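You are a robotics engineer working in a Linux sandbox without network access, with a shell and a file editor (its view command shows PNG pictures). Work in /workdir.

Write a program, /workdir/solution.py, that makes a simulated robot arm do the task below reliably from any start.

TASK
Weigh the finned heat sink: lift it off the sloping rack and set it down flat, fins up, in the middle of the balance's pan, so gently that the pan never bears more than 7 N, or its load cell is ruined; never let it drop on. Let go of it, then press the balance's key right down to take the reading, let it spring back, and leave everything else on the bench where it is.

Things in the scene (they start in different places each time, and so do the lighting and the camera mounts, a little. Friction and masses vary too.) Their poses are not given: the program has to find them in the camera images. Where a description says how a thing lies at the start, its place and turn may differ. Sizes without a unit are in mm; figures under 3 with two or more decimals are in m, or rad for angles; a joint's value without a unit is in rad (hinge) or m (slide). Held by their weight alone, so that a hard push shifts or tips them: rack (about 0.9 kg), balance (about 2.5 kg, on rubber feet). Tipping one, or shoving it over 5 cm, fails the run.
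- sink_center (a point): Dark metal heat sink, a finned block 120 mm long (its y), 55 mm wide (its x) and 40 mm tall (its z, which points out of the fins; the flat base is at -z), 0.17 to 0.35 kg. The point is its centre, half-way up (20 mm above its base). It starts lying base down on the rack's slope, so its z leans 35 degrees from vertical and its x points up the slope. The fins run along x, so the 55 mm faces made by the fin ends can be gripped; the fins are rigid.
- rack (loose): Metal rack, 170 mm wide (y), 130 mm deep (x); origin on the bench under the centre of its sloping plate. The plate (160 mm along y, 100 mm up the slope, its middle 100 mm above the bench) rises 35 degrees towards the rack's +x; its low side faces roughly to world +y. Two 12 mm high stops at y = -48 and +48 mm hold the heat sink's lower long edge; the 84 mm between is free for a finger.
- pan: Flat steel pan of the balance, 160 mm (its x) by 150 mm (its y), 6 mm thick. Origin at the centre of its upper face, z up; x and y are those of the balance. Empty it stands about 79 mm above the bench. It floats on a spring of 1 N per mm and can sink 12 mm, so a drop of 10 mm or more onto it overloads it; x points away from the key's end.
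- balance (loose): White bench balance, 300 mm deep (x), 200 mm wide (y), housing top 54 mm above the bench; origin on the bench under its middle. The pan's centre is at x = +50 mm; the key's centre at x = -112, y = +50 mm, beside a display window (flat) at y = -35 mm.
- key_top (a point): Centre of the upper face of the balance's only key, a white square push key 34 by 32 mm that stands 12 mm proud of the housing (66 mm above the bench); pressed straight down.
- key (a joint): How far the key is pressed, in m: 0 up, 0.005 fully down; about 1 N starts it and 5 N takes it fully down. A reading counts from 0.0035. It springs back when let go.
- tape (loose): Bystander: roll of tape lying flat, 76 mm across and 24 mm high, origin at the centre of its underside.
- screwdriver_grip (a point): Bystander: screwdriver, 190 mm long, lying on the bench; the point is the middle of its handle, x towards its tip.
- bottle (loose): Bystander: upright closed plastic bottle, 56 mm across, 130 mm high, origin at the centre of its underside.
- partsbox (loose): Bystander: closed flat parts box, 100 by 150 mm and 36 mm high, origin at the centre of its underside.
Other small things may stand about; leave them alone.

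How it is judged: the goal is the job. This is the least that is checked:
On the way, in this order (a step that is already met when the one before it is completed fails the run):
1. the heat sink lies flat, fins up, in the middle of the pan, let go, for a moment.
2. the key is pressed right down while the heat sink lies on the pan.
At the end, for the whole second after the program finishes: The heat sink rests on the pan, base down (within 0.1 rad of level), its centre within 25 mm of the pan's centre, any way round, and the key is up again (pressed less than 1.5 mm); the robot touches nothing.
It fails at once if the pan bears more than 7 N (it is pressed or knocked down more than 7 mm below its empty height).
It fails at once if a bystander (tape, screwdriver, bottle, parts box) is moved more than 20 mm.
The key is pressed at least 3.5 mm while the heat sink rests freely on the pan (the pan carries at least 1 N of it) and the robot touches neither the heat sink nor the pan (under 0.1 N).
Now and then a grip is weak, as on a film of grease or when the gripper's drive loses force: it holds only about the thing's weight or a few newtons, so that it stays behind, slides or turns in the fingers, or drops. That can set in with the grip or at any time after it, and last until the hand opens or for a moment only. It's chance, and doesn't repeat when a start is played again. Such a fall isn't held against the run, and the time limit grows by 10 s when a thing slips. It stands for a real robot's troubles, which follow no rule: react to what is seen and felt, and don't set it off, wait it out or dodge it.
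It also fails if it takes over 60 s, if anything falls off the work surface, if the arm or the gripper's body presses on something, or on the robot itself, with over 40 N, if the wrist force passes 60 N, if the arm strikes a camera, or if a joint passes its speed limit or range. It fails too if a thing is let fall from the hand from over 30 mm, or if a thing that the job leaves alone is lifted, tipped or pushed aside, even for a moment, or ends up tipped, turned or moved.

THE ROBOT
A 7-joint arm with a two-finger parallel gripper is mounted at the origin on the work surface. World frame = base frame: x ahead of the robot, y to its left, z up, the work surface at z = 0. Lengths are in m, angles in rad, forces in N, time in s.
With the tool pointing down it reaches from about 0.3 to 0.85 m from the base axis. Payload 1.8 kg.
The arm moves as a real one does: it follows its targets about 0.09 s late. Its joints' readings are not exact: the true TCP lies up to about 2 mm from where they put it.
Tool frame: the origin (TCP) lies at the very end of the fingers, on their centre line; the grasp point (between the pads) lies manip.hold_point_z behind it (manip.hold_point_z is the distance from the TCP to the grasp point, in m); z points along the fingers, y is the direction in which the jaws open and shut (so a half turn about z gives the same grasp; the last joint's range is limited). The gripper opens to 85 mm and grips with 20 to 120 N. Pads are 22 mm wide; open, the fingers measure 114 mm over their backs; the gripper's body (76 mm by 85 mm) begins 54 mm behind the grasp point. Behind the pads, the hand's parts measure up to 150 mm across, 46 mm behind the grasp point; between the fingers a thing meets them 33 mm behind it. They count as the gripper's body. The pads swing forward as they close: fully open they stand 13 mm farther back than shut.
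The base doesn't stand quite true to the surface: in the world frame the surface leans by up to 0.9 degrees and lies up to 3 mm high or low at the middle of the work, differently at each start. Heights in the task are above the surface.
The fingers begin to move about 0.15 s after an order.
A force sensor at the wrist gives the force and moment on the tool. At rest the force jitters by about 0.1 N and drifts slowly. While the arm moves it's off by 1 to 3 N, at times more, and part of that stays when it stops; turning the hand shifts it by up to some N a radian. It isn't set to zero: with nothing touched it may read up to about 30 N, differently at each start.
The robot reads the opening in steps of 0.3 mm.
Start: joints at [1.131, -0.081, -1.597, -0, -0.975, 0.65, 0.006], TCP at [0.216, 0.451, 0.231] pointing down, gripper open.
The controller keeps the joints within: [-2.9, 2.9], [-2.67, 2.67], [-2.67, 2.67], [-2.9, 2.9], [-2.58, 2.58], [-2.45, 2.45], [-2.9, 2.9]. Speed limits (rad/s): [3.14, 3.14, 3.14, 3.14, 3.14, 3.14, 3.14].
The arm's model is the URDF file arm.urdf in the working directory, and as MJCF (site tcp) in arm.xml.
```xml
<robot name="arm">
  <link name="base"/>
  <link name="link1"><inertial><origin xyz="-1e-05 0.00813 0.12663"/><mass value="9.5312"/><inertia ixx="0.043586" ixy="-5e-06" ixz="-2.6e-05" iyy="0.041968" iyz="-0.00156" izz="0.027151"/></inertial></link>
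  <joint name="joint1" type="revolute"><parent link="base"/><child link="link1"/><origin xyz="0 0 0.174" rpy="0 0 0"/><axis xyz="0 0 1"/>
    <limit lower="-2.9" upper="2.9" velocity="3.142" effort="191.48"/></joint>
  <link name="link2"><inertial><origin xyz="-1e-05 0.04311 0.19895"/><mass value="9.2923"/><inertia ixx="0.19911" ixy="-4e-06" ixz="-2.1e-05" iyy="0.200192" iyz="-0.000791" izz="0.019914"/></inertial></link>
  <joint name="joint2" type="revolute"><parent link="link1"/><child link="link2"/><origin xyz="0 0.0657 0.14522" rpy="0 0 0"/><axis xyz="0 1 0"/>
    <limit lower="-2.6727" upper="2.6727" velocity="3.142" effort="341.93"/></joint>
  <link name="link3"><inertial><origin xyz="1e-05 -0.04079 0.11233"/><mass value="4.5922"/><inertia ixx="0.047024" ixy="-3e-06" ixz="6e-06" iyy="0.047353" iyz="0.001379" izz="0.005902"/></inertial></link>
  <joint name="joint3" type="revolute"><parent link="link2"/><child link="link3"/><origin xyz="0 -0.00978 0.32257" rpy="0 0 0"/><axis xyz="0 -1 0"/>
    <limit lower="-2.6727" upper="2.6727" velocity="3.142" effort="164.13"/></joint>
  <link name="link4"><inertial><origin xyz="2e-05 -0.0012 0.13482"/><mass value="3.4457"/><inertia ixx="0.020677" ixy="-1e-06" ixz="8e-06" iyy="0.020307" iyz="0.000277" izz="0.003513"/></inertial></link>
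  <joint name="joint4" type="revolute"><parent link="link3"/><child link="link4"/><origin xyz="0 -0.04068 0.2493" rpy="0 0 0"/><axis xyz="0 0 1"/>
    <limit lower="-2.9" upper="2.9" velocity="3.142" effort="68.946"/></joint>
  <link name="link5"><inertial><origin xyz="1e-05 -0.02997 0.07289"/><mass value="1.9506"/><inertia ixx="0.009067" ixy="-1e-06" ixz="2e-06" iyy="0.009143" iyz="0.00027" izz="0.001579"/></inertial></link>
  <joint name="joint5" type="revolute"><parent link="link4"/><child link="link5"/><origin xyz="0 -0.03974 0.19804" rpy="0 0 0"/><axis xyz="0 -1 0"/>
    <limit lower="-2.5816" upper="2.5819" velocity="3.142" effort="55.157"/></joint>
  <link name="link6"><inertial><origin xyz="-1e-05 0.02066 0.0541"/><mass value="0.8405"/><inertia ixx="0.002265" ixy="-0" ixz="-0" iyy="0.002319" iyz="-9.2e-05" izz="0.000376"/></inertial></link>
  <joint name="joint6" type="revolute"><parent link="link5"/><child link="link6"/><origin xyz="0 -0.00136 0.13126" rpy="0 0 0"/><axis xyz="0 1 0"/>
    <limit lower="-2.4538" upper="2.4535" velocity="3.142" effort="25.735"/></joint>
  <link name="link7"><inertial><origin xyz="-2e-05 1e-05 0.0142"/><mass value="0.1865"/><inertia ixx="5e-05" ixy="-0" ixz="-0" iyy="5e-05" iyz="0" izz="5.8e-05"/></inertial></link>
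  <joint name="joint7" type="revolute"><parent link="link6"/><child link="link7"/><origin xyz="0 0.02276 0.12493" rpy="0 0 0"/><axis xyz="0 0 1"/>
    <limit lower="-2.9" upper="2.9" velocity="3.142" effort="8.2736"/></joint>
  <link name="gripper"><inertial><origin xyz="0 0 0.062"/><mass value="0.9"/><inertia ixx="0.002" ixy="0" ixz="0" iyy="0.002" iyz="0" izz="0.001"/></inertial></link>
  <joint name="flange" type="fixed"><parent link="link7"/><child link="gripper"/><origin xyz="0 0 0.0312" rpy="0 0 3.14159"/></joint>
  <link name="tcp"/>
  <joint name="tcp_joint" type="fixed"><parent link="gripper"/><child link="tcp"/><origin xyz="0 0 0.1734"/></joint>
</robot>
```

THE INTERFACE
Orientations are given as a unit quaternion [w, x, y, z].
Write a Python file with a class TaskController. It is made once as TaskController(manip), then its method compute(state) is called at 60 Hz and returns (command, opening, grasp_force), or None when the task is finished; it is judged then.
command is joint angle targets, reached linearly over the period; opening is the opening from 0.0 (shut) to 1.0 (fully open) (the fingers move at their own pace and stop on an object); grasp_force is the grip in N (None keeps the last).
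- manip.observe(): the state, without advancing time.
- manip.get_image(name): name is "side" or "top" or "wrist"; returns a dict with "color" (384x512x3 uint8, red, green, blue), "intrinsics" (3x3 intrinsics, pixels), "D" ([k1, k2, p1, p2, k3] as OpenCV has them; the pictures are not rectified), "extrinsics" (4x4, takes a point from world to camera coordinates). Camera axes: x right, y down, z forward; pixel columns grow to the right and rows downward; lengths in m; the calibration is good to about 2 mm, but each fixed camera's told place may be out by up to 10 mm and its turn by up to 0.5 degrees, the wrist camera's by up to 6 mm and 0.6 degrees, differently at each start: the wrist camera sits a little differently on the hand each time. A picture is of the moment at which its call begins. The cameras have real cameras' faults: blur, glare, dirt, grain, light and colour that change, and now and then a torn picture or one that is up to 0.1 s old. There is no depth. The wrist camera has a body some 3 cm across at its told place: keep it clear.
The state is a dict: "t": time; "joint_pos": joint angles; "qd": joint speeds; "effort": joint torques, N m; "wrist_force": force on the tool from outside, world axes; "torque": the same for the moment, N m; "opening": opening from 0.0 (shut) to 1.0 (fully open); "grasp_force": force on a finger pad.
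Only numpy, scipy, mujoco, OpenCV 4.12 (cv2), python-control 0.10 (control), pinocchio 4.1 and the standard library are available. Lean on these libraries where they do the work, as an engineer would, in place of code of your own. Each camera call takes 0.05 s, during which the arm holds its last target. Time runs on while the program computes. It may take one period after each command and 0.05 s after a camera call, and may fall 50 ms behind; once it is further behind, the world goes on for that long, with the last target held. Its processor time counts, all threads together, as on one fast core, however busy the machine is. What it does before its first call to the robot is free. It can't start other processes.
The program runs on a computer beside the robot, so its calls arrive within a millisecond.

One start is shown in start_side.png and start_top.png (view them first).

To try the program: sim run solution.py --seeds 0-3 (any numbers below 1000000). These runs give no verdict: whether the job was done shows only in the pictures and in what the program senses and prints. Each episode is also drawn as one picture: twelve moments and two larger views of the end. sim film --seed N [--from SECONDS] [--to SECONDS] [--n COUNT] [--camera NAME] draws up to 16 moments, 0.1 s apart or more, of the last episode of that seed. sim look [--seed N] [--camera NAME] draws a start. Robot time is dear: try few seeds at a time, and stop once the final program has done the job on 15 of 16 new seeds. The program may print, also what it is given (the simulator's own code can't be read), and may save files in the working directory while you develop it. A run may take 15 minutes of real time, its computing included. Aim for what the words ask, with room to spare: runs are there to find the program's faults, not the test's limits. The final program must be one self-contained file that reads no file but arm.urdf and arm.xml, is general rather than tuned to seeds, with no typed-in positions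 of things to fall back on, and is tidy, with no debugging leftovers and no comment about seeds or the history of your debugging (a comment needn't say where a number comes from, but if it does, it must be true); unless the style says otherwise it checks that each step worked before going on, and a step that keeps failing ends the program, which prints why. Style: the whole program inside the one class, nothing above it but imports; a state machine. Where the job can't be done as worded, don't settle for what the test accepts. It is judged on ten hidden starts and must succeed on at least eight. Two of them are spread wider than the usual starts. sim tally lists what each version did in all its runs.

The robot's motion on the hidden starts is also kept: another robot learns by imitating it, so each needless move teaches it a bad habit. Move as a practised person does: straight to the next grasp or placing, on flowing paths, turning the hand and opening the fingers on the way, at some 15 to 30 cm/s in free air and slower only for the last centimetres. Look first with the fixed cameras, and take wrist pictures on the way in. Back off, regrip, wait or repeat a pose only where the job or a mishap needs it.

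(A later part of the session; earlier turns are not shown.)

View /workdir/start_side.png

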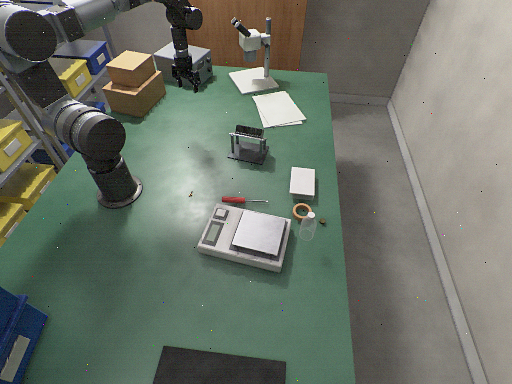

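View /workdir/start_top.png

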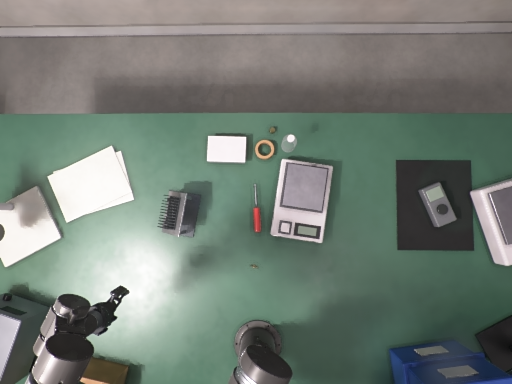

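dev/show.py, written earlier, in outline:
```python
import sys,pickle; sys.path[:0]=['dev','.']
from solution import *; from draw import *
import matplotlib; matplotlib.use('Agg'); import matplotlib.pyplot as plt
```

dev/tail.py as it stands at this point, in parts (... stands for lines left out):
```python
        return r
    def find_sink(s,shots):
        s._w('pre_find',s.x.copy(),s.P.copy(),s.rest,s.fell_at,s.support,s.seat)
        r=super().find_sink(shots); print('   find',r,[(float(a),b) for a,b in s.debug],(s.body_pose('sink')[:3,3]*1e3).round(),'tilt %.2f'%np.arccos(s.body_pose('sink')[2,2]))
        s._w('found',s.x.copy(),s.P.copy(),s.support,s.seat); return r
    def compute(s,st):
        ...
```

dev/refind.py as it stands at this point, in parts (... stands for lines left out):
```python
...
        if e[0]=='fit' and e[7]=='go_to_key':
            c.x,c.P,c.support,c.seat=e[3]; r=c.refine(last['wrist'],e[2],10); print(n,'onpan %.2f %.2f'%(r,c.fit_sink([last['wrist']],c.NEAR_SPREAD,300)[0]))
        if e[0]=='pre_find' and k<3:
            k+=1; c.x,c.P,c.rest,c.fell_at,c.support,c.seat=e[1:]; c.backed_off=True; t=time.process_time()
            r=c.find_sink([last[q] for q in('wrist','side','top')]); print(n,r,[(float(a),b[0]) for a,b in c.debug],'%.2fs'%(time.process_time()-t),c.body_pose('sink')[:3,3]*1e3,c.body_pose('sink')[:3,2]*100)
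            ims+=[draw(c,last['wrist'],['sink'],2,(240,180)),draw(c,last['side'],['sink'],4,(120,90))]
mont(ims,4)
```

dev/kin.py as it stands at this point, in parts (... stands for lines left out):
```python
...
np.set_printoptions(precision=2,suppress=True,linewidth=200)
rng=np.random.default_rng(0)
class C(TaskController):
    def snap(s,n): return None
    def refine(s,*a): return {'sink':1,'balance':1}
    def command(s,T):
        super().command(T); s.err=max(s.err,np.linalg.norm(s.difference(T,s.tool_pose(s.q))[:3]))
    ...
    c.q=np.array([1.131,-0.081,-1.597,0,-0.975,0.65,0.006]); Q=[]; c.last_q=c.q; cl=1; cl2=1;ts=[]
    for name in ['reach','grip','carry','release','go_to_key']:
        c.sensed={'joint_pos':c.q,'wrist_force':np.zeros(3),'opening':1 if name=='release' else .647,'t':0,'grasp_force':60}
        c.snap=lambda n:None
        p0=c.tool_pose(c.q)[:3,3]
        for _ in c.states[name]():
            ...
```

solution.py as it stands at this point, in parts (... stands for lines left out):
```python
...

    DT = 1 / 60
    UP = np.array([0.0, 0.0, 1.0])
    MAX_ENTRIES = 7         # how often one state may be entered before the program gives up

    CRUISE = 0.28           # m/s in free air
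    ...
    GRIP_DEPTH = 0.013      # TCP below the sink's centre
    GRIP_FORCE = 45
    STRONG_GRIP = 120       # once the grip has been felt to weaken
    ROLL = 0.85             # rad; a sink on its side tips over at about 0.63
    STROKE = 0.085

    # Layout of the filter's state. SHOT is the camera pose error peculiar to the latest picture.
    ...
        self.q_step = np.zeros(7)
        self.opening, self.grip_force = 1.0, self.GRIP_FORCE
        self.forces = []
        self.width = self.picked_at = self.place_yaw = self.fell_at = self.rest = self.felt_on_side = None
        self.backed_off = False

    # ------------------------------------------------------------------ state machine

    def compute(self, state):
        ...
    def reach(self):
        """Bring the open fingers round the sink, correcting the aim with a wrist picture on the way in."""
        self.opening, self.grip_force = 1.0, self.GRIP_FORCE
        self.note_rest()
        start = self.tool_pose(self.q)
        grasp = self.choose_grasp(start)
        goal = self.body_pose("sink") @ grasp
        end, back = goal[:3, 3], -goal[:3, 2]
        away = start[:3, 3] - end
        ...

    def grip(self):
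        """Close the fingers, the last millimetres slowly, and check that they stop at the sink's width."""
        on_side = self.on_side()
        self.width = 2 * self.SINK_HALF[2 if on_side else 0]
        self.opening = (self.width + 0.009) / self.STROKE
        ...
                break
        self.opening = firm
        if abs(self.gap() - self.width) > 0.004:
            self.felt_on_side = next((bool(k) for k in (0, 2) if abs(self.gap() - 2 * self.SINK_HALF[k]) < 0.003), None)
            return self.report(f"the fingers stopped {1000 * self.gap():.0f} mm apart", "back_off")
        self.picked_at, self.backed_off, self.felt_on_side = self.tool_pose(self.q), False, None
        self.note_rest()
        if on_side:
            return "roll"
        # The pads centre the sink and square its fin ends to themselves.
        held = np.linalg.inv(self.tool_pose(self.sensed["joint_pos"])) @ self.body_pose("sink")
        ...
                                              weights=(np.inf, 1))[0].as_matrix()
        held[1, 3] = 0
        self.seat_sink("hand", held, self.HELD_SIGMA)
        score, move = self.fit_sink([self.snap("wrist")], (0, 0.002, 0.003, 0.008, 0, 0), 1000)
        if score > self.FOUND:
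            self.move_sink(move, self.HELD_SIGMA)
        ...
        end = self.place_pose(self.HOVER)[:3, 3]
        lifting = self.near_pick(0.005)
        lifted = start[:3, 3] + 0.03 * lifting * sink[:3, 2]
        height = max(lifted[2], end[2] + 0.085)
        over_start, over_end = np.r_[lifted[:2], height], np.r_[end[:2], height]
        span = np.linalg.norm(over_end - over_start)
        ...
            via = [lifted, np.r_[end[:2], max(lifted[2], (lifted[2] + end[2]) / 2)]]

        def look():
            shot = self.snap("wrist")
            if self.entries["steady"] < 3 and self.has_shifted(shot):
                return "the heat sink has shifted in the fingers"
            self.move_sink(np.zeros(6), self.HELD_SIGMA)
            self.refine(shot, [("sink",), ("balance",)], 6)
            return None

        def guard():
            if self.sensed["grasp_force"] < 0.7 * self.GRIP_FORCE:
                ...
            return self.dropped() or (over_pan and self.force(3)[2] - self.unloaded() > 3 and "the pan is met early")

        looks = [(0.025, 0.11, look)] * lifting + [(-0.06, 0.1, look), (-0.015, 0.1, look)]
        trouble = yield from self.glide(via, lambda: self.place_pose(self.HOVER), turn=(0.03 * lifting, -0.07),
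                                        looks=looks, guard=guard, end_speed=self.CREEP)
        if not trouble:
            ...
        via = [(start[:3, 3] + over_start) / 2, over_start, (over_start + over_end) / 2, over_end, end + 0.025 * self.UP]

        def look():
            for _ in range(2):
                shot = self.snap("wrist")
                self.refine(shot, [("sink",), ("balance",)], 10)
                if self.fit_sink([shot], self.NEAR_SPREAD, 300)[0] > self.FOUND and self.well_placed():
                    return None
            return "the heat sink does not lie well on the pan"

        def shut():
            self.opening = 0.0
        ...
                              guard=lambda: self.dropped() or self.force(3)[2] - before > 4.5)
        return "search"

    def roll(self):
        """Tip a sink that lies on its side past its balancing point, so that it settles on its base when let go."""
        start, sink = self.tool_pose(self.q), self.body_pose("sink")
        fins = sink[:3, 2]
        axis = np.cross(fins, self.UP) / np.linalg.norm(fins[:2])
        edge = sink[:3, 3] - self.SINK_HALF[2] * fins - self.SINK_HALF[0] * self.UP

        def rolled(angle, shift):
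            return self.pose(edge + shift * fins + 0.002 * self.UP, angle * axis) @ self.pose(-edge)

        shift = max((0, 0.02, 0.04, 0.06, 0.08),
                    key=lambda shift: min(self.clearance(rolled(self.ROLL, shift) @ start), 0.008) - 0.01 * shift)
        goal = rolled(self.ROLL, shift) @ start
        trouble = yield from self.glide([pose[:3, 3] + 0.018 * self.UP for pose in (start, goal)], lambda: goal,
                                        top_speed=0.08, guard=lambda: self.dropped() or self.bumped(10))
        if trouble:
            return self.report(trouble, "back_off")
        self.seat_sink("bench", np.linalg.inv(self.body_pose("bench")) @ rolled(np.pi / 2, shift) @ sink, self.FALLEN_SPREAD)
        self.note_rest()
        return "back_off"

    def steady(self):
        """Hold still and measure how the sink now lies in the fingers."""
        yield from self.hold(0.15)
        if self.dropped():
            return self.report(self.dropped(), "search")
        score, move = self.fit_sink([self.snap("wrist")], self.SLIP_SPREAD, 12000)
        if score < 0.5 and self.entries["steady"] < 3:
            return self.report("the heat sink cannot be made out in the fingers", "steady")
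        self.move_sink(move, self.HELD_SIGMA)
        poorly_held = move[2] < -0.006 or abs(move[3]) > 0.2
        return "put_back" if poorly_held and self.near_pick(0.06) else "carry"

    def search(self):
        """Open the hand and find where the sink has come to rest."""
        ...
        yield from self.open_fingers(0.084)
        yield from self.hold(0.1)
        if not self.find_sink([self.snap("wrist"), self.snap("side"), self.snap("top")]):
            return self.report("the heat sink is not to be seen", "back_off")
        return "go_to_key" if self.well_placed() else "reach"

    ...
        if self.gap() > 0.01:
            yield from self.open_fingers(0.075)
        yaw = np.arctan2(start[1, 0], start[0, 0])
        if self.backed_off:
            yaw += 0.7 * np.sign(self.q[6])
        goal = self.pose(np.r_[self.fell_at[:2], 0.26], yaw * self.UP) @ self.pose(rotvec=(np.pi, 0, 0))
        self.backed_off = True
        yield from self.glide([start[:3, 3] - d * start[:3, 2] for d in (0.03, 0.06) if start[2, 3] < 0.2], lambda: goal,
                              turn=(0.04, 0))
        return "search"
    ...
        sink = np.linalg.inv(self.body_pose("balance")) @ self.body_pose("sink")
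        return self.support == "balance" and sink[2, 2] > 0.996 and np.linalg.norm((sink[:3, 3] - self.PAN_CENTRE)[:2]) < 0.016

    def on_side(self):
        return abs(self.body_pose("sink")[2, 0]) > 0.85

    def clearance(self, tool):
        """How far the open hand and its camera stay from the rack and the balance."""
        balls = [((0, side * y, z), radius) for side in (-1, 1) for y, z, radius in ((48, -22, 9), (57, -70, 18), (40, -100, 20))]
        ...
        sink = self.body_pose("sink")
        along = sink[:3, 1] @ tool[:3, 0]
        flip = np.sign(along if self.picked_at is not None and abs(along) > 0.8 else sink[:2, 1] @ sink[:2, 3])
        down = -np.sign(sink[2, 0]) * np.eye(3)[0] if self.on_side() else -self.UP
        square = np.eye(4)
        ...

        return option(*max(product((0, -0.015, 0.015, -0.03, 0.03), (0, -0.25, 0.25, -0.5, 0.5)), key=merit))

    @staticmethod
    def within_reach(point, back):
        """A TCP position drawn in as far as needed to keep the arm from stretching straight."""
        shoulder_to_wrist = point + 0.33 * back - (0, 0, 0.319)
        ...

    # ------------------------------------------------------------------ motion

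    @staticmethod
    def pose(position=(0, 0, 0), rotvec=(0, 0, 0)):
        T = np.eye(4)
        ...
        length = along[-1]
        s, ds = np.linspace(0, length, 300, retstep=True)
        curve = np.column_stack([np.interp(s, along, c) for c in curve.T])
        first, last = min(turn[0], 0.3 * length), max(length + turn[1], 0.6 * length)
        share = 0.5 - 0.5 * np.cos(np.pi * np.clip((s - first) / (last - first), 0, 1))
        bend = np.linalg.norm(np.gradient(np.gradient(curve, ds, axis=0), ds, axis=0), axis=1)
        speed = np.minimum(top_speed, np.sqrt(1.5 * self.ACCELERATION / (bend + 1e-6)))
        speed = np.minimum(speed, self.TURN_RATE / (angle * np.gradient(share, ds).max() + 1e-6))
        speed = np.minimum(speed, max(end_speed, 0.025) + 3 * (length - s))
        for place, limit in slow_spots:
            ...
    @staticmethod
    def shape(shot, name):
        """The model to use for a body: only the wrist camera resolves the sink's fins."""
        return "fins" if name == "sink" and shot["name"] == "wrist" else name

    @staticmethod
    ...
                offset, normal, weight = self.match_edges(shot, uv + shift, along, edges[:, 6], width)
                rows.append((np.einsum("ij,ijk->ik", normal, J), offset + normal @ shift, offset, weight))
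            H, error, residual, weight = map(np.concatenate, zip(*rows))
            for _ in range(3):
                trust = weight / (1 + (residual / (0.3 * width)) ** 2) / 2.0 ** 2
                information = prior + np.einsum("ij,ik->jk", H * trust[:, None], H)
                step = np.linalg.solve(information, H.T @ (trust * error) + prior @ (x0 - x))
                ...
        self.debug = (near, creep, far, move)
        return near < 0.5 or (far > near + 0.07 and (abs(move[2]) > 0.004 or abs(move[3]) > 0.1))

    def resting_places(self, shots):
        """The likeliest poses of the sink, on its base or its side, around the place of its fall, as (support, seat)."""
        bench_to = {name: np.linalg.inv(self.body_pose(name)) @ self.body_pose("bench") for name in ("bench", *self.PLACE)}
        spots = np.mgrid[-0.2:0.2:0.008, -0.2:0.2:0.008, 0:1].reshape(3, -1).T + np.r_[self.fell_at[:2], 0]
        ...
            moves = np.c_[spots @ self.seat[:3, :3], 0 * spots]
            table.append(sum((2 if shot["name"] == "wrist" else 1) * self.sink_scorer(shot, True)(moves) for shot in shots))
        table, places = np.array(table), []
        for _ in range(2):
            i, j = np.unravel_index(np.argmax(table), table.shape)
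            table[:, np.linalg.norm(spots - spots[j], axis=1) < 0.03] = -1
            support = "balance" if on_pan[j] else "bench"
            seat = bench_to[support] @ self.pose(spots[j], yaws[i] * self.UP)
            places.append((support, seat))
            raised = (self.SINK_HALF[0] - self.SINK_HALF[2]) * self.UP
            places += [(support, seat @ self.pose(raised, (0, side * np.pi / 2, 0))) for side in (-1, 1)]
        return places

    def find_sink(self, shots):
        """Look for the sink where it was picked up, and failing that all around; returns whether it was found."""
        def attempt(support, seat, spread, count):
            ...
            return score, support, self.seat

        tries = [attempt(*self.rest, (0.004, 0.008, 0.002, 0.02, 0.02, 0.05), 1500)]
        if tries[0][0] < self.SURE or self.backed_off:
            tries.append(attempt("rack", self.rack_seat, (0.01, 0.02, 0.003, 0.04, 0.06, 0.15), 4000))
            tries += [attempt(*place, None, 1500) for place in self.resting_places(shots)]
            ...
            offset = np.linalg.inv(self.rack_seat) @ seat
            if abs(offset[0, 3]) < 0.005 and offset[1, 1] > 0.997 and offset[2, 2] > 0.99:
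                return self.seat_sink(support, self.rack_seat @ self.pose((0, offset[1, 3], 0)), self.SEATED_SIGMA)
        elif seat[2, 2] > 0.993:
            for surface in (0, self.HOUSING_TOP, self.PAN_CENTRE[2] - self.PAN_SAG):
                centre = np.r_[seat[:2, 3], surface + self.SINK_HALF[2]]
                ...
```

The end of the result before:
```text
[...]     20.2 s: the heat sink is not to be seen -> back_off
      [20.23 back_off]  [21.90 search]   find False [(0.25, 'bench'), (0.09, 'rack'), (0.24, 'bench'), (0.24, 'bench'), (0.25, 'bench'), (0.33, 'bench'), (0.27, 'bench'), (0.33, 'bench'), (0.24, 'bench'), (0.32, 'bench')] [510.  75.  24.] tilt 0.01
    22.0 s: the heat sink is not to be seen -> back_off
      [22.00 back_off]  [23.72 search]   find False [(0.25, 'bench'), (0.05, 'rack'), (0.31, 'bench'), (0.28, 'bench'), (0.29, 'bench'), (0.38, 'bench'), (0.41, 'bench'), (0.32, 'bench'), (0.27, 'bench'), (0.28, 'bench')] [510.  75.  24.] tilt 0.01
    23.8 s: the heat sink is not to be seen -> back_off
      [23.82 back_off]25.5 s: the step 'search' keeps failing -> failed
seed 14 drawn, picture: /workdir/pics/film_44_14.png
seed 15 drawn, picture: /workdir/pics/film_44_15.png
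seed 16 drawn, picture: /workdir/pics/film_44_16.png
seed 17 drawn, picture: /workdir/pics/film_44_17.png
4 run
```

```bash
cd /workdir; cat > dev/pq.py <<'E'
import sys; sys.path[:0]=['dev','.']
from show import *
ims=[]
for n in sys.argv[1:]:
    L=load(n); last={}; k=0
    for e in L:
        if e[0]=='pic': last[e[1]]=e[2]['color']
        if e[0]=='found' and k<2:
            k+=1; ims+=[last['wrist'],cv2.resize(last['side'][110:302,150:406],None,fx=2,fy=2,interpolation=cv2.INTER_CUBIC)]
    while len(ims)%4: ims.append(ims[0]*0)
mont(ims,4)
E
python dev/pq.py f14 f15 f16 f17
```

View /workdir/pics/a.png

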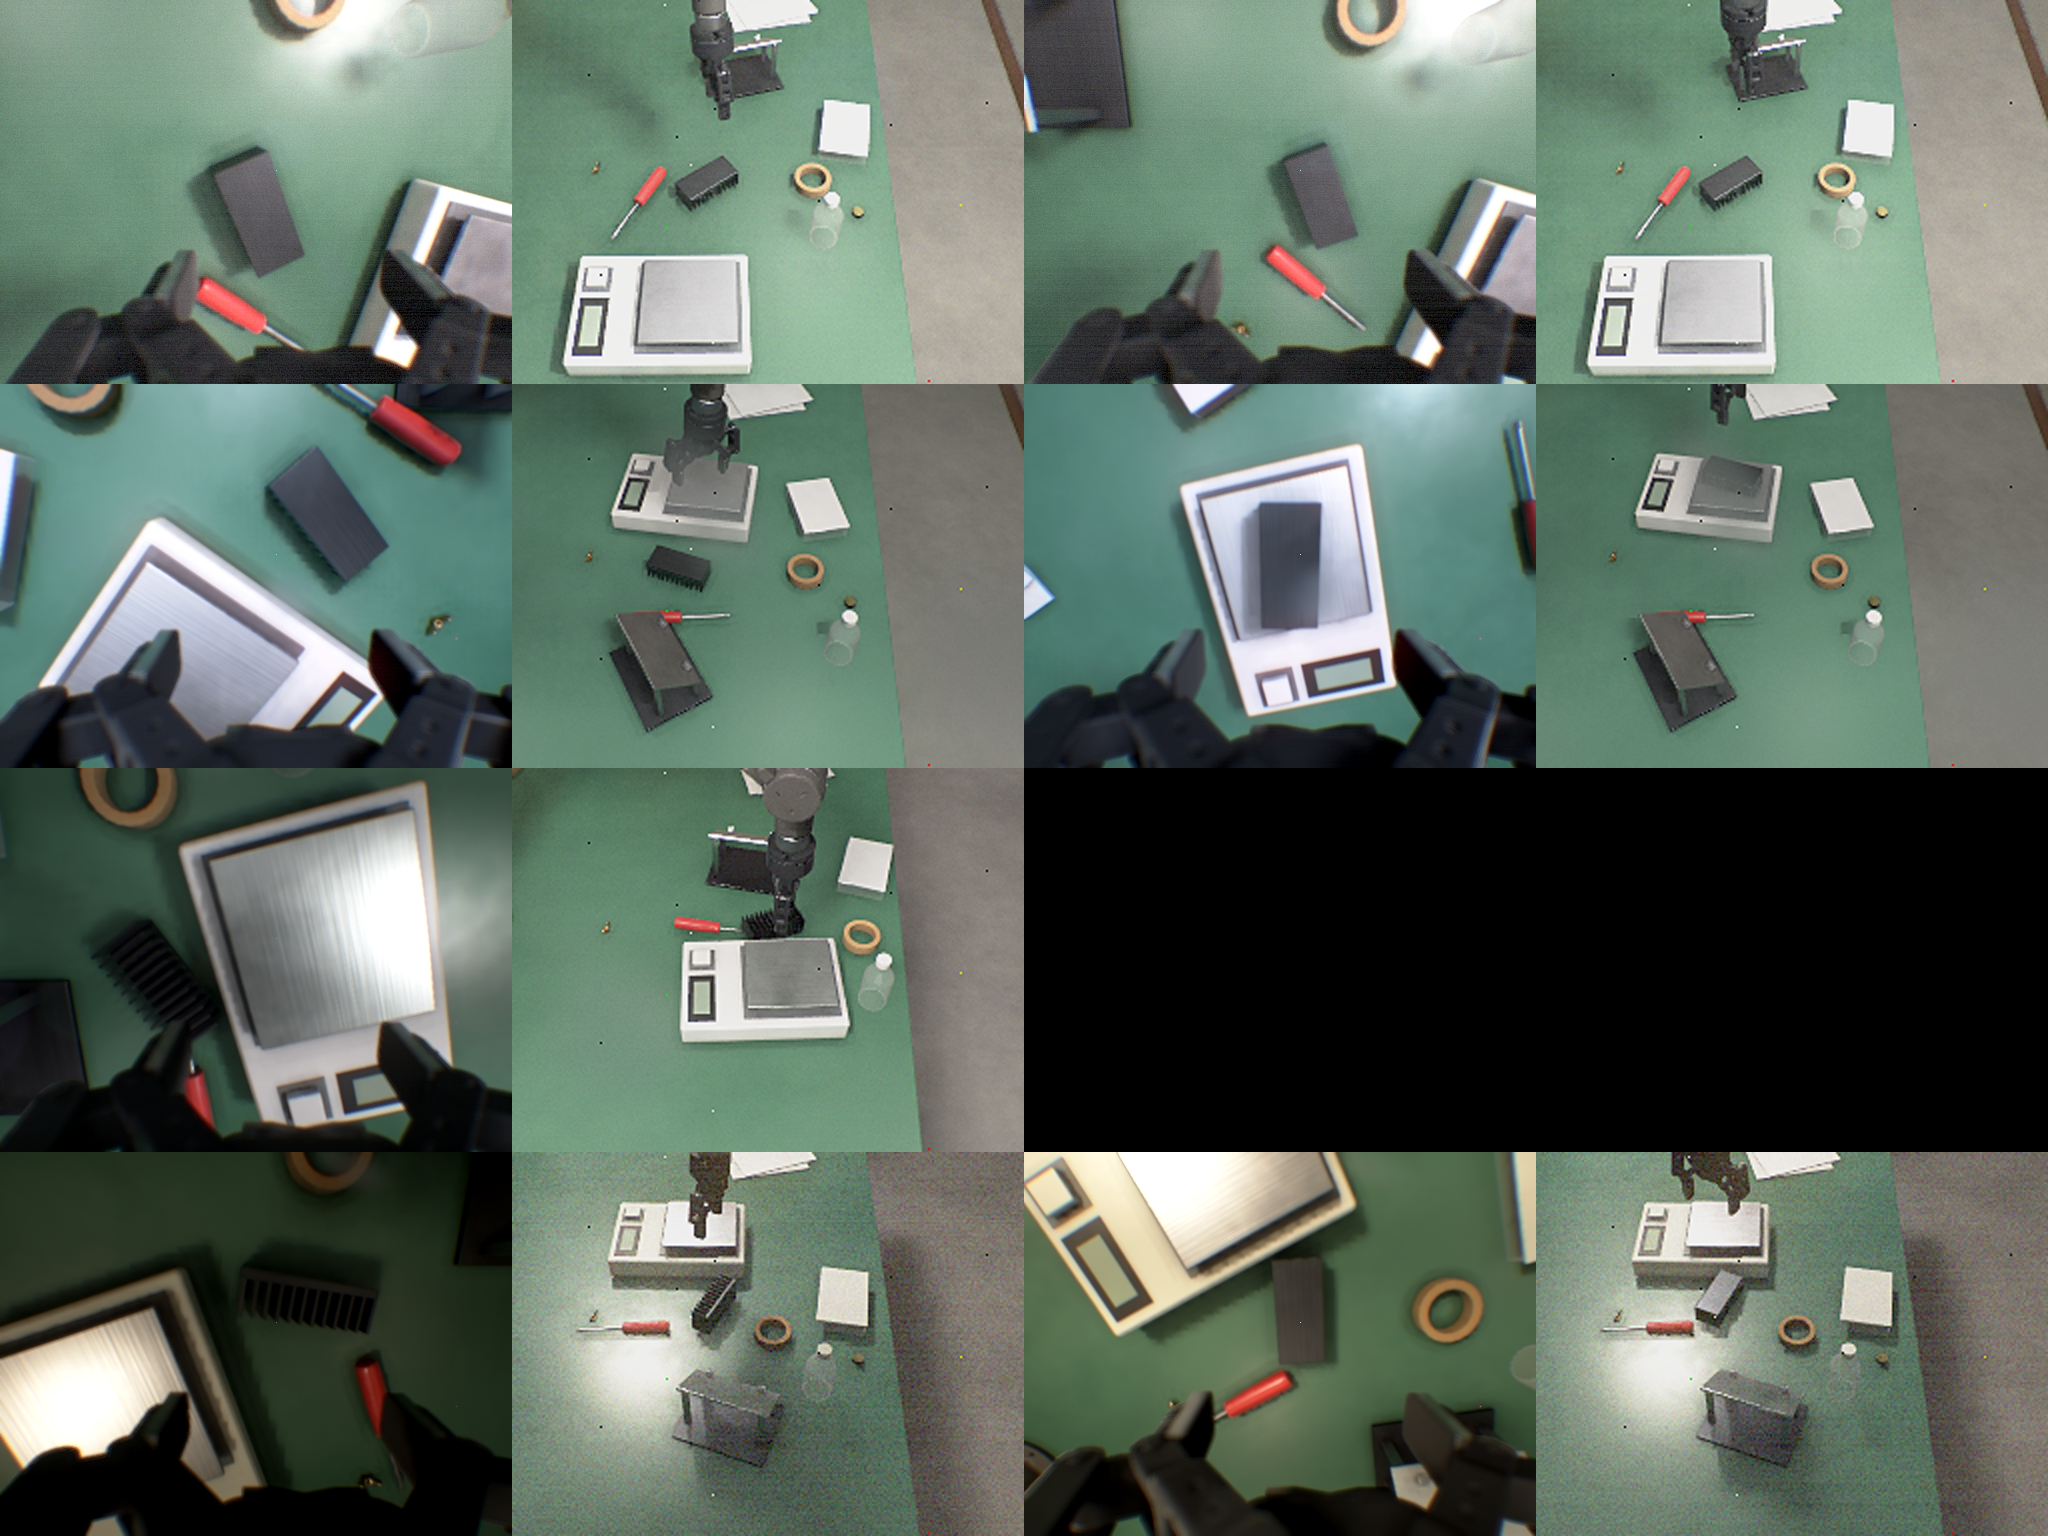

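```bash
cd /workdir; python - <<'E'
s=open('solution.py').read()
def rep(a,b):
    global s
    assert s.count(a)==1,(s.count(a),a); s=s.replace(a,b)
def between(a,b,new):
    global s
    i=s.index(a); j=s.index(b,i) if b else len(s); s=s[:i]+new+s[j:]
s=s.replace("self.on_side()",'self.attitude() == "side"')
rep('''if self.felt_on_side not in (None, self.attitude() == "side"):''','''if self.felt_width is not None and abs(self.felt_width - self.width_as_it_lies()) > 0.004:''')
between('''    def on_side(self):''','''    def clearance''','''    def attitude(self):
        """What the sink lies on, or would if set down: its "base", its "side" or its "fins"."""
        upward = 1 if self.support == "hand" else self.body_pose("sink")[2, 2]
        return "base" if upward > 0.6 else "side" if upward > -0.6 else "fins"

    def width_as_it_lies(self):
        return 2 * self.SINK_HALF[2 if self.attitude() == "side" else 0]

''')
rep('''        on_side = self.attitude() == "side"
        self.width = 2 * self.SINK_HALF[2 if on_side else 0]
''','''        self.width = self.width_as_it_lies()
''')
rep('''            self.felt_on_side = next((bool(k) for k in (0, 2) if abs(self.gap() - 2 * self.SINK_HALF[k]) < 0.003), None)
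''','''            self.felt_width = next((width for width in 2 * self.SINK_HALF if abs(self.gap() - width) < 0.003), None)
''')
s=s.replace("felt_on_side","felt_width")
rep('''        self.note_rest()
        if on_side:
            return "roll"
''','''        shot = self.snap("wrist")
        if self.support != "rack":
            self.check_way_up([shot, self.snap("wrist")])
        self.note_rest()
        if self.attitude() != "base":
            return self.report(f"the heat sink lies on its {self.attitude()}", "roll")
''')
rep('''self.fit_sink([self.snap("wrist")], (0, 0.002''','''self.fit_sink([shot], (0, 0.002''')
between('''    def roll(self):''','''    def steady(self):''','''    def roll(self):
        """Tip a toppled sink past its balancing point: from its fins on to a side, or from a side on to its base."""
        start, sink = self.tool_pose(self.q), self.body_pose("sink")
        on_side, centre = self.attitude() == "side", sink[:3, 3]
        height = self.SINK_HALF[0 if on_side else 2]
        directions = [-sink[:3, 2]] if on_side else [sink[:3, 0], -sink[:3, 0]]
        tip = self.ROLL[self.attitude()]

        def rolled(angle, towards, shift, turn):
            towards = np.r_[towards[:2], 0] / np.linalg.norm(towards[:2])
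            edge = centre + self.width / 2 * towards - height * self.UP
            tipped = self.pose(edge, angle * np.cross(self.UP, towards)) @ self.pose(-edge)
            return self.pose(centre - shift * towards, turn * self.UP) @ self.pose(-centre) @ tipped

        def merit(choice):
            tool = rolled(tip, *choice) @ start
            wrist = np.linalg.norm(tool[:2, 3] - 0.33 * tool[:2, 2])
            room = min(self.clearance(tool, True), wrist - 0.38, 0.85 - wrist, 0.008)
            return room - 0.01 * choice[1] - 0.001 * abs(choice[2])

        choice = max(product(directions, (0, 0.03, 0.06), (0, -0.5, 0.5, -1, 1)), key=merit)
        goal = rolled(tip, *choice) @ start
        balls, radii = self.hand_balls()
        goal[2, 3] += max(0.002, centre[2] - height + 0.004 - np.min(self.apply(goal, balls)[:, 2] - radii))
        trouble = yield from self.glide([pose[:3, 3] + 0.025 * self.UP for pose in (start, goal)], lambda: goal,
                                        top_speed=0.08, guard=lambda: self.dropped() or self.bumped(10))
        if trouble:
            return self.report(trouble, "back_off")
        self.seat_sink("bench", np.linalg.inv(self.body_pose("bench")) @ rolled(np.pi / 2, *choice) @ sink, self.FALLEN_SPREAD)
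        self.note_rest()
        return "back_off"

''')
rep("    ROLL = 0.85             # rad; a sink on its side tips over at about 0.63\n",'    ROLL = {"side": 0.85, "fins": 1.12}     # a uniform block would tip over at 0.63 and 0.94 rad\n')
between('''    def clearance''','''        gaps = []
        for name''','''    def hand_balls(self, with_sink=False):
        """Centres, in the tool frame, and radii of balls that cover the open hand and its camera."""
        balls = [((0, side * y, z), radius) for side in (-1, 1) for y, z, radius in ((48, -22, 9), (57, -70, 18), (40, -100, 20))]
        balls += [((0, 0, z), 45) for z in (-115, -160, -210)] + [(1000 * self.mount[:3, 3], 22)]
        balls += [((x, 0, 5), 30) for x in (-40, 0, 40) if with_sink]
        return [np.array(column) / 1000 for column in zip(*balls)]

    def clearance(self, tool, with_sink=False):
        """How far the hand stays from the rack and the balance."""
        centres, radii = self.hand_balls(with_sink)
''')
rep('''        down = -np.sign(sink[2, 0]) * np.eye(3)[0] if self.attitude() == "side" else -self.UP
''','''        axis = 0 if self.attitude() == "side" else 2
        down = -np.sign(sink[2, axis]) * np.eye(3)[axis]
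''')
rep('''        depth = -0.01 if self.attitude() == "side" else max(self.GRIP_DEPTH - 0.002 - 0.025 * abs(sink[2, 0]), 0)
''','''        depth = {"base": max(self.GRIP_DEPTH - 0.002 - 0.025 * abs(sink[2, 0]), 0), "side": -0.01, "fins": 0}[self.attitude()]
''')
rep('''    @staticmethod
    def shape(shot, name):''','''    def shape(self, shot, name):''')
rep('''shot["name"] == "wrist" else name''','''shot["name"] == "wrist" and self.attitude() != "fins" else name''')
rep('''            raised = (self.SINK_HALF[0]''','''            places.append((support, seat @ self.pose(rotvec=(0, np.pi, 0))))
            raised = (self.SINK_HALF[0]''')
rep("for _ in range(2):\n            i, j","for _ in range(3):\n            i, j")
rep("on its base or its side,","any way up,")
rep('''    def resting_places(''','''    def check_way_up(self, shots):
        """Compare the sink's pose with the same pose half a turn about its length, and keep the better fit."""
        fits = []
        for _ in range(2):
            self.move_sink(np.r_[0, 0, 0, 0, np.pi, 0], self.FALLEN_SPREAD)
            fits.append((self.fit_sink(shots, (0.002, 0.004, 0.002, 0.02, 0.02, 0.02), 600)[0], self.seat))
        self.debug = [fit[0] for fit in fits]
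        self.seat = max(fits, key=lambda fit: fit[0])[1]

    def resting_places(''')
rep("        elif seat[2, 2] > 0.993:","        elif seat[2, 2] > 0.993:")
# consecutive misses
rep("        self.backed_off = False\n\n","        self.views_tried = 0\n\n")
rep("self.picked_at, self.backed_off, self.felt_width = self.tool_pose(self.q), False, None","self.picked_at, self.views_tried, self.felt_width = self.tool_pose(self.q), 0, None")
rep("        if self.backed_off:\n","        if self.views_tried:\n")
rep("        self.backed_off = True\n","        self.views_tried += 1\n")
rep("self.SURE or self.backed_off:","self.SURE or self.views_tried:")
rep('''is not to be seen", "back_off")''','''is not to be seen", "back_off" if self.views_tried < 3 else "failed")''')
rep("MAX_ENTRIES = 7 ","MAX_ENTRIES = 8 ")
# early levelling
rep("turn=(0.03 * lifting, -0.07)","turn=(0.03 * lifting, 0.18)")
rep("end[2] + 0.085","end[2] + 0.078")
rep("first, last = min(turn[0], 0.3 * length), max(length + turn[1], 0.6 * length)","first = min(turn[0], 0.3 * length)\n        last = min(turn[1], 0.75 * length) if turn[1] > 0 else max(length + turn[1], 0.6 * length)")
rep("speed = np.minimum(speed, self.TURN_RATE / (angle * np.gradient(share, ds).max() + 1e-6))","speed[s < last] = np.minimum(speed[s < last], self.TURN_RATE / (angle * np.gradient(share, ds).max() + 1e-6))")
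open('solution.py','w').write(s)
for f in ['dev/tail.py','dev/tail_drop.py']:
    t=open(f).read().replace("    def find_sink(","    def check_way_up(s,shots):\n        super().check_way_up(shots); print('   wayup',np.round(s.debug,2))\n    def find_sink(").replace("[(float(a),b) for a,b in s.debug]","[float(a) for a,b in s.debug]")
    open(f,'w').write(t)
E
sed -i 's/c.backed_off=True/c.views_tried=1/; s/(float(a),b\[0\])/float(a)/; s/k<3/k<2/' dev/refind.py
sed -i "s/def snap(s,n): return None/def snap(s,n): return None\n    def fit_sink(s,*a): return 1,np.zeros(6)\n    def has_shifted(s,*a): return False/; s/return {'sink':1,'balance':1}/return 1/; s/c.snap=lambda n:None/c.forces=[np.zeros(3)]*60/" dev/kin.py
OMP_NUM_THREADS=1 python dev/refind.py d12 d14 f14 f15 f16 f17; OMP_NUM_THREADS=1 python dev/kin.py | cut -c1-120 | head -24
```

View /workdir/pics/a.png

```text
d12 True [0.03, 0.08, 0.77, 0.55, 0.6, 0.6, 0.28, 0.43, 0.39, 0.35, 0.21, 0.44, 0.39, 0.29, 0.67, 0.53] 1.08s [592.8  88.3  20.7] [ -0.3   0.4 100. ]
d12 True [0.66, 0.06, 0.67, 0.49, 0.53, 0.55, 0.45, 0.34, 0.36, 0.38, 0.25, 0.32, 0.26, 0.29, 0.59, 0.58] 0.92s [593.1  98.2  21.4] [ -0.6   0.2 100. ]
d14 True [0.06, 0.12, 0.85, 0.75, 0.91, 0.94, 0.78, 0.65, 0.76, 0.71, 0.62, 0.53, 0.87, 0.67, 0.88, 0.9] 1.20s [629.  -78.5  27.9] [69.5 71.9 -0.4]
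d14 True [0.67, 0.08, 0.64, 0.49, 0.76, 0.88, 0.6, 0.49, 0.77, 0.87, 0.21, 0.32, 0.24, 0.27, 0.8, 0.8] 1.02s [627.6 -82.9  26.3] [68.6 72.8  1.1]
f14 False [0.08, 0.13, 0.28, 0.29, 0.28, 0.31, 0.22, 0.24, 0.21, 0.22, 0.21, 0.23, 0.22, 0.22, 0.2, 0.2] 0.96s [589.  352.8 114.2] [-19.9  53.8  81.9]
[ 0.45  0.09 -2.76  0.62 -0.32] err 0.0 v 1.63 clr 21 11 [1.13 0.66 1.64 0.09 0.98 1.43 1.46] [3.9  4.25 7.57 7.57 9.38]
[ 0.59  0.25 -1.    0.62 -0.12] err 0.0 v 1.53 clr 21 11 [1.13 0.49 1.73 0.6  0.99 0.85 0.76] [2.85 3.2  6.25 6.25 8.07]
[ 0.59  0.14 -1.14  0.55 -0.19] err 0.0 v 1.66 clr 21 11 [1.13 0.38 1.85 0.6  1.05 0.78 0.73] [3.07 3.42 6.32 6.32 8.13]
[ 0.37 -0.12 -1.51  0.58  0.26] err 0.0 v 1.44 clr 21 11 [1.13 0.49 2.15 0.58 1.28 0.76 0.53] [3.4  3.75 6.97 6.97 8.78]
[ 0.67 -0.3  -1.54  0.59  0.21] err 0.0 v 1.53 clr 21 11 [1.13 0.57 1.75 0.64 1.05 0.82 0.5 ] [ 4.48  4.83  8.18  8.18 1
[ 0.59  0.25 -2.2   0.54 -0.32] err 0.0 v 2.18 clr 21 11 [1.13 1.07 1.72 0.26 0.98 1.86 1.14] [3.38 3.73 7.42 7.42 9.23]
[ 0.54  0.18 -1.65  0.5  -0.21] err 0.0 v 1.25 clr 21 11 [1.13 0.57 1.94 0.45 1.11 1.23 0.76] [2.95 3.3  6.38 6.38 8.2 ]
[ 0.43 -0.28 -2.63  0.62  0.29] err 0.0 v 1.09 clr 21 11 [1.13 0.63 1.77 0.41 1.08 1.17 1.67] [ 4.27  4.62  8.4   8.4  1
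[ 0.38  0.19 -2.5   0.53 -0.3 ] err 0.0 v 1.62 clr 21 11 [1.13 0.46 1.81 0.1  1.05 1.36 1.46] [3.57 3.92 7.5  7.5  9.32]
[ 0.38  0.21 -2.41  0.44 -0.25] err 0.0 v 1.67 clr 21 11 [1.13 0.48 2.04 0.11 1.16 1.37 1.43] [3.47 3.82 7.22 7.22 9.03]
[ 0.42  0.38 -2.09  0.45 -0.26] err 0.0 v 2.14 clr 21 11 [1.13 0.89 1.99 0.16 1.13 1.72 1.34] [3.17 3.52 7.5  7.5  9.32]
[ 0.5   0.39 -1.83  0.52 -0.26] err 0.0 v 2.06 clr 21 11 [1.13 1.01 1.83 0.3  1.04 1.78 1.06] [2.98 3.33 7.33 7.33 9.15]
[ 0.51  0.32 -1.84  0.55 -0.29] err 0.0 v 1.81 clr 21 11 [1.13 0.86 1.75 0.32 1.   1.62 1.02] [3.   3.35 7.32 7.32 9.13]
[ 0.6   0.31 -1.    0.45 -0.28] err 0.0 v 1.47 clr 21 11 [1.13 0.57 1.95 0.59 1.11 0.96 1.23] [2.8  3.15 6.97 6.97 8.78]
[ 0.36  0.36 -0.91  0.65 -0.15] err 0.0 v 1.67 clr 21 11 [1.29 0.59 1.67 0.51 0.99 0.87 0.91] [2.12 2.47 6.35 6.35 8.17]
[ 0.64  0.34 -1.87  0.48 -0.3 ] err 1.9 v 2.20 clr 21 11 [1.13 1.32 1.87 0.39 1.07 1.94 0.93] [3.05 3.4  7.42 7.42 9.23]
[ 0.53  0.22 -1.01  0.43 -0.28] err 0.0 v 1.70 clr 21 11 [1.13 0.32 2.01 0.59 1.14 0.78 1.21] [2.7  3.05 6.57 6.57 8.38]
[ 0.37 -0.31 -2.76  0.6   0.23] err 0.0 v 1.08 clr 21 11 [1.13 0.54 1.82 0.39 1.11 1.12 1.68] [ 4.33  4.68  8.5   8.5  1
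[ 0.63 -0.1  -2.13  0.52  0.33] err 0.0 v 1.15 clr 21 11 [1.13 0.74 1.64 0.46 0.99 1.37 1.31] [3.97 4.32 7.48 7.48 9.3 ]
[ 0.44 -0.16 -1.09  0.47  0.15] err 0.0 v 1.56 clr 21 11 [1.13 0.55 2.2  0.66 1.32 0.65 0.54] [3.62 3.97 6.68 6.68 8.5 ]
[ 0.54  0.34 -1.72  0.49 -0.21] err 0.0 v 1.79 clr 21 11 [1.13 0.92 1.96 0.37 1.12 1.64 0.91] [2.93 3.28 6.95 6.95 8.77]
[ 0.56  0.39 -2.08  0.55 -0.25] err 2.4 v 2.20 clr 21 11 [1.13 1.18 1.78 0.23 1.01 1.91 1.2 ] [3.18 3.53 7.5  7.5  9.32]
[ 0.49  0.37 -2.71  0.62 -0.21] err 0.5 v 2.20 clr 21 11 [1.13 1.06 1.67 0.17 0.98 1.91 2.35] [2.82 3.17 6.98 6.98 8.8 ]
[ 0.36 -0.2  -2.64  0.58  0.18] err 0.0 v 1.01 clr 21 11 [1.13 0.43 1.78 0.35 1.08 1.08 1.52] [3.92 4.27 7.52 7.52 9.33]
Traceback (most recent call last):
  File "/workdir/dev/refind.py", line 13, in <module>
    ims+=[draw(c,last['wrist'],['sink'],2,(240,180)),draw(c,last['side'],['sink'],4,(120,90))]
          ~~~~^^^^^^^^^^^^^^^^^^^^^^^^^^^^^^^^^^^^^^
  File "/workdir/dev/draw.py", line 13, in draw
    m=(np.vstack(allp).min(0)+np.vstack(allp).max(0))/2*z
       ~~~~~~~~~^^^^^^
ValueError: need at least one array to concatenate
```

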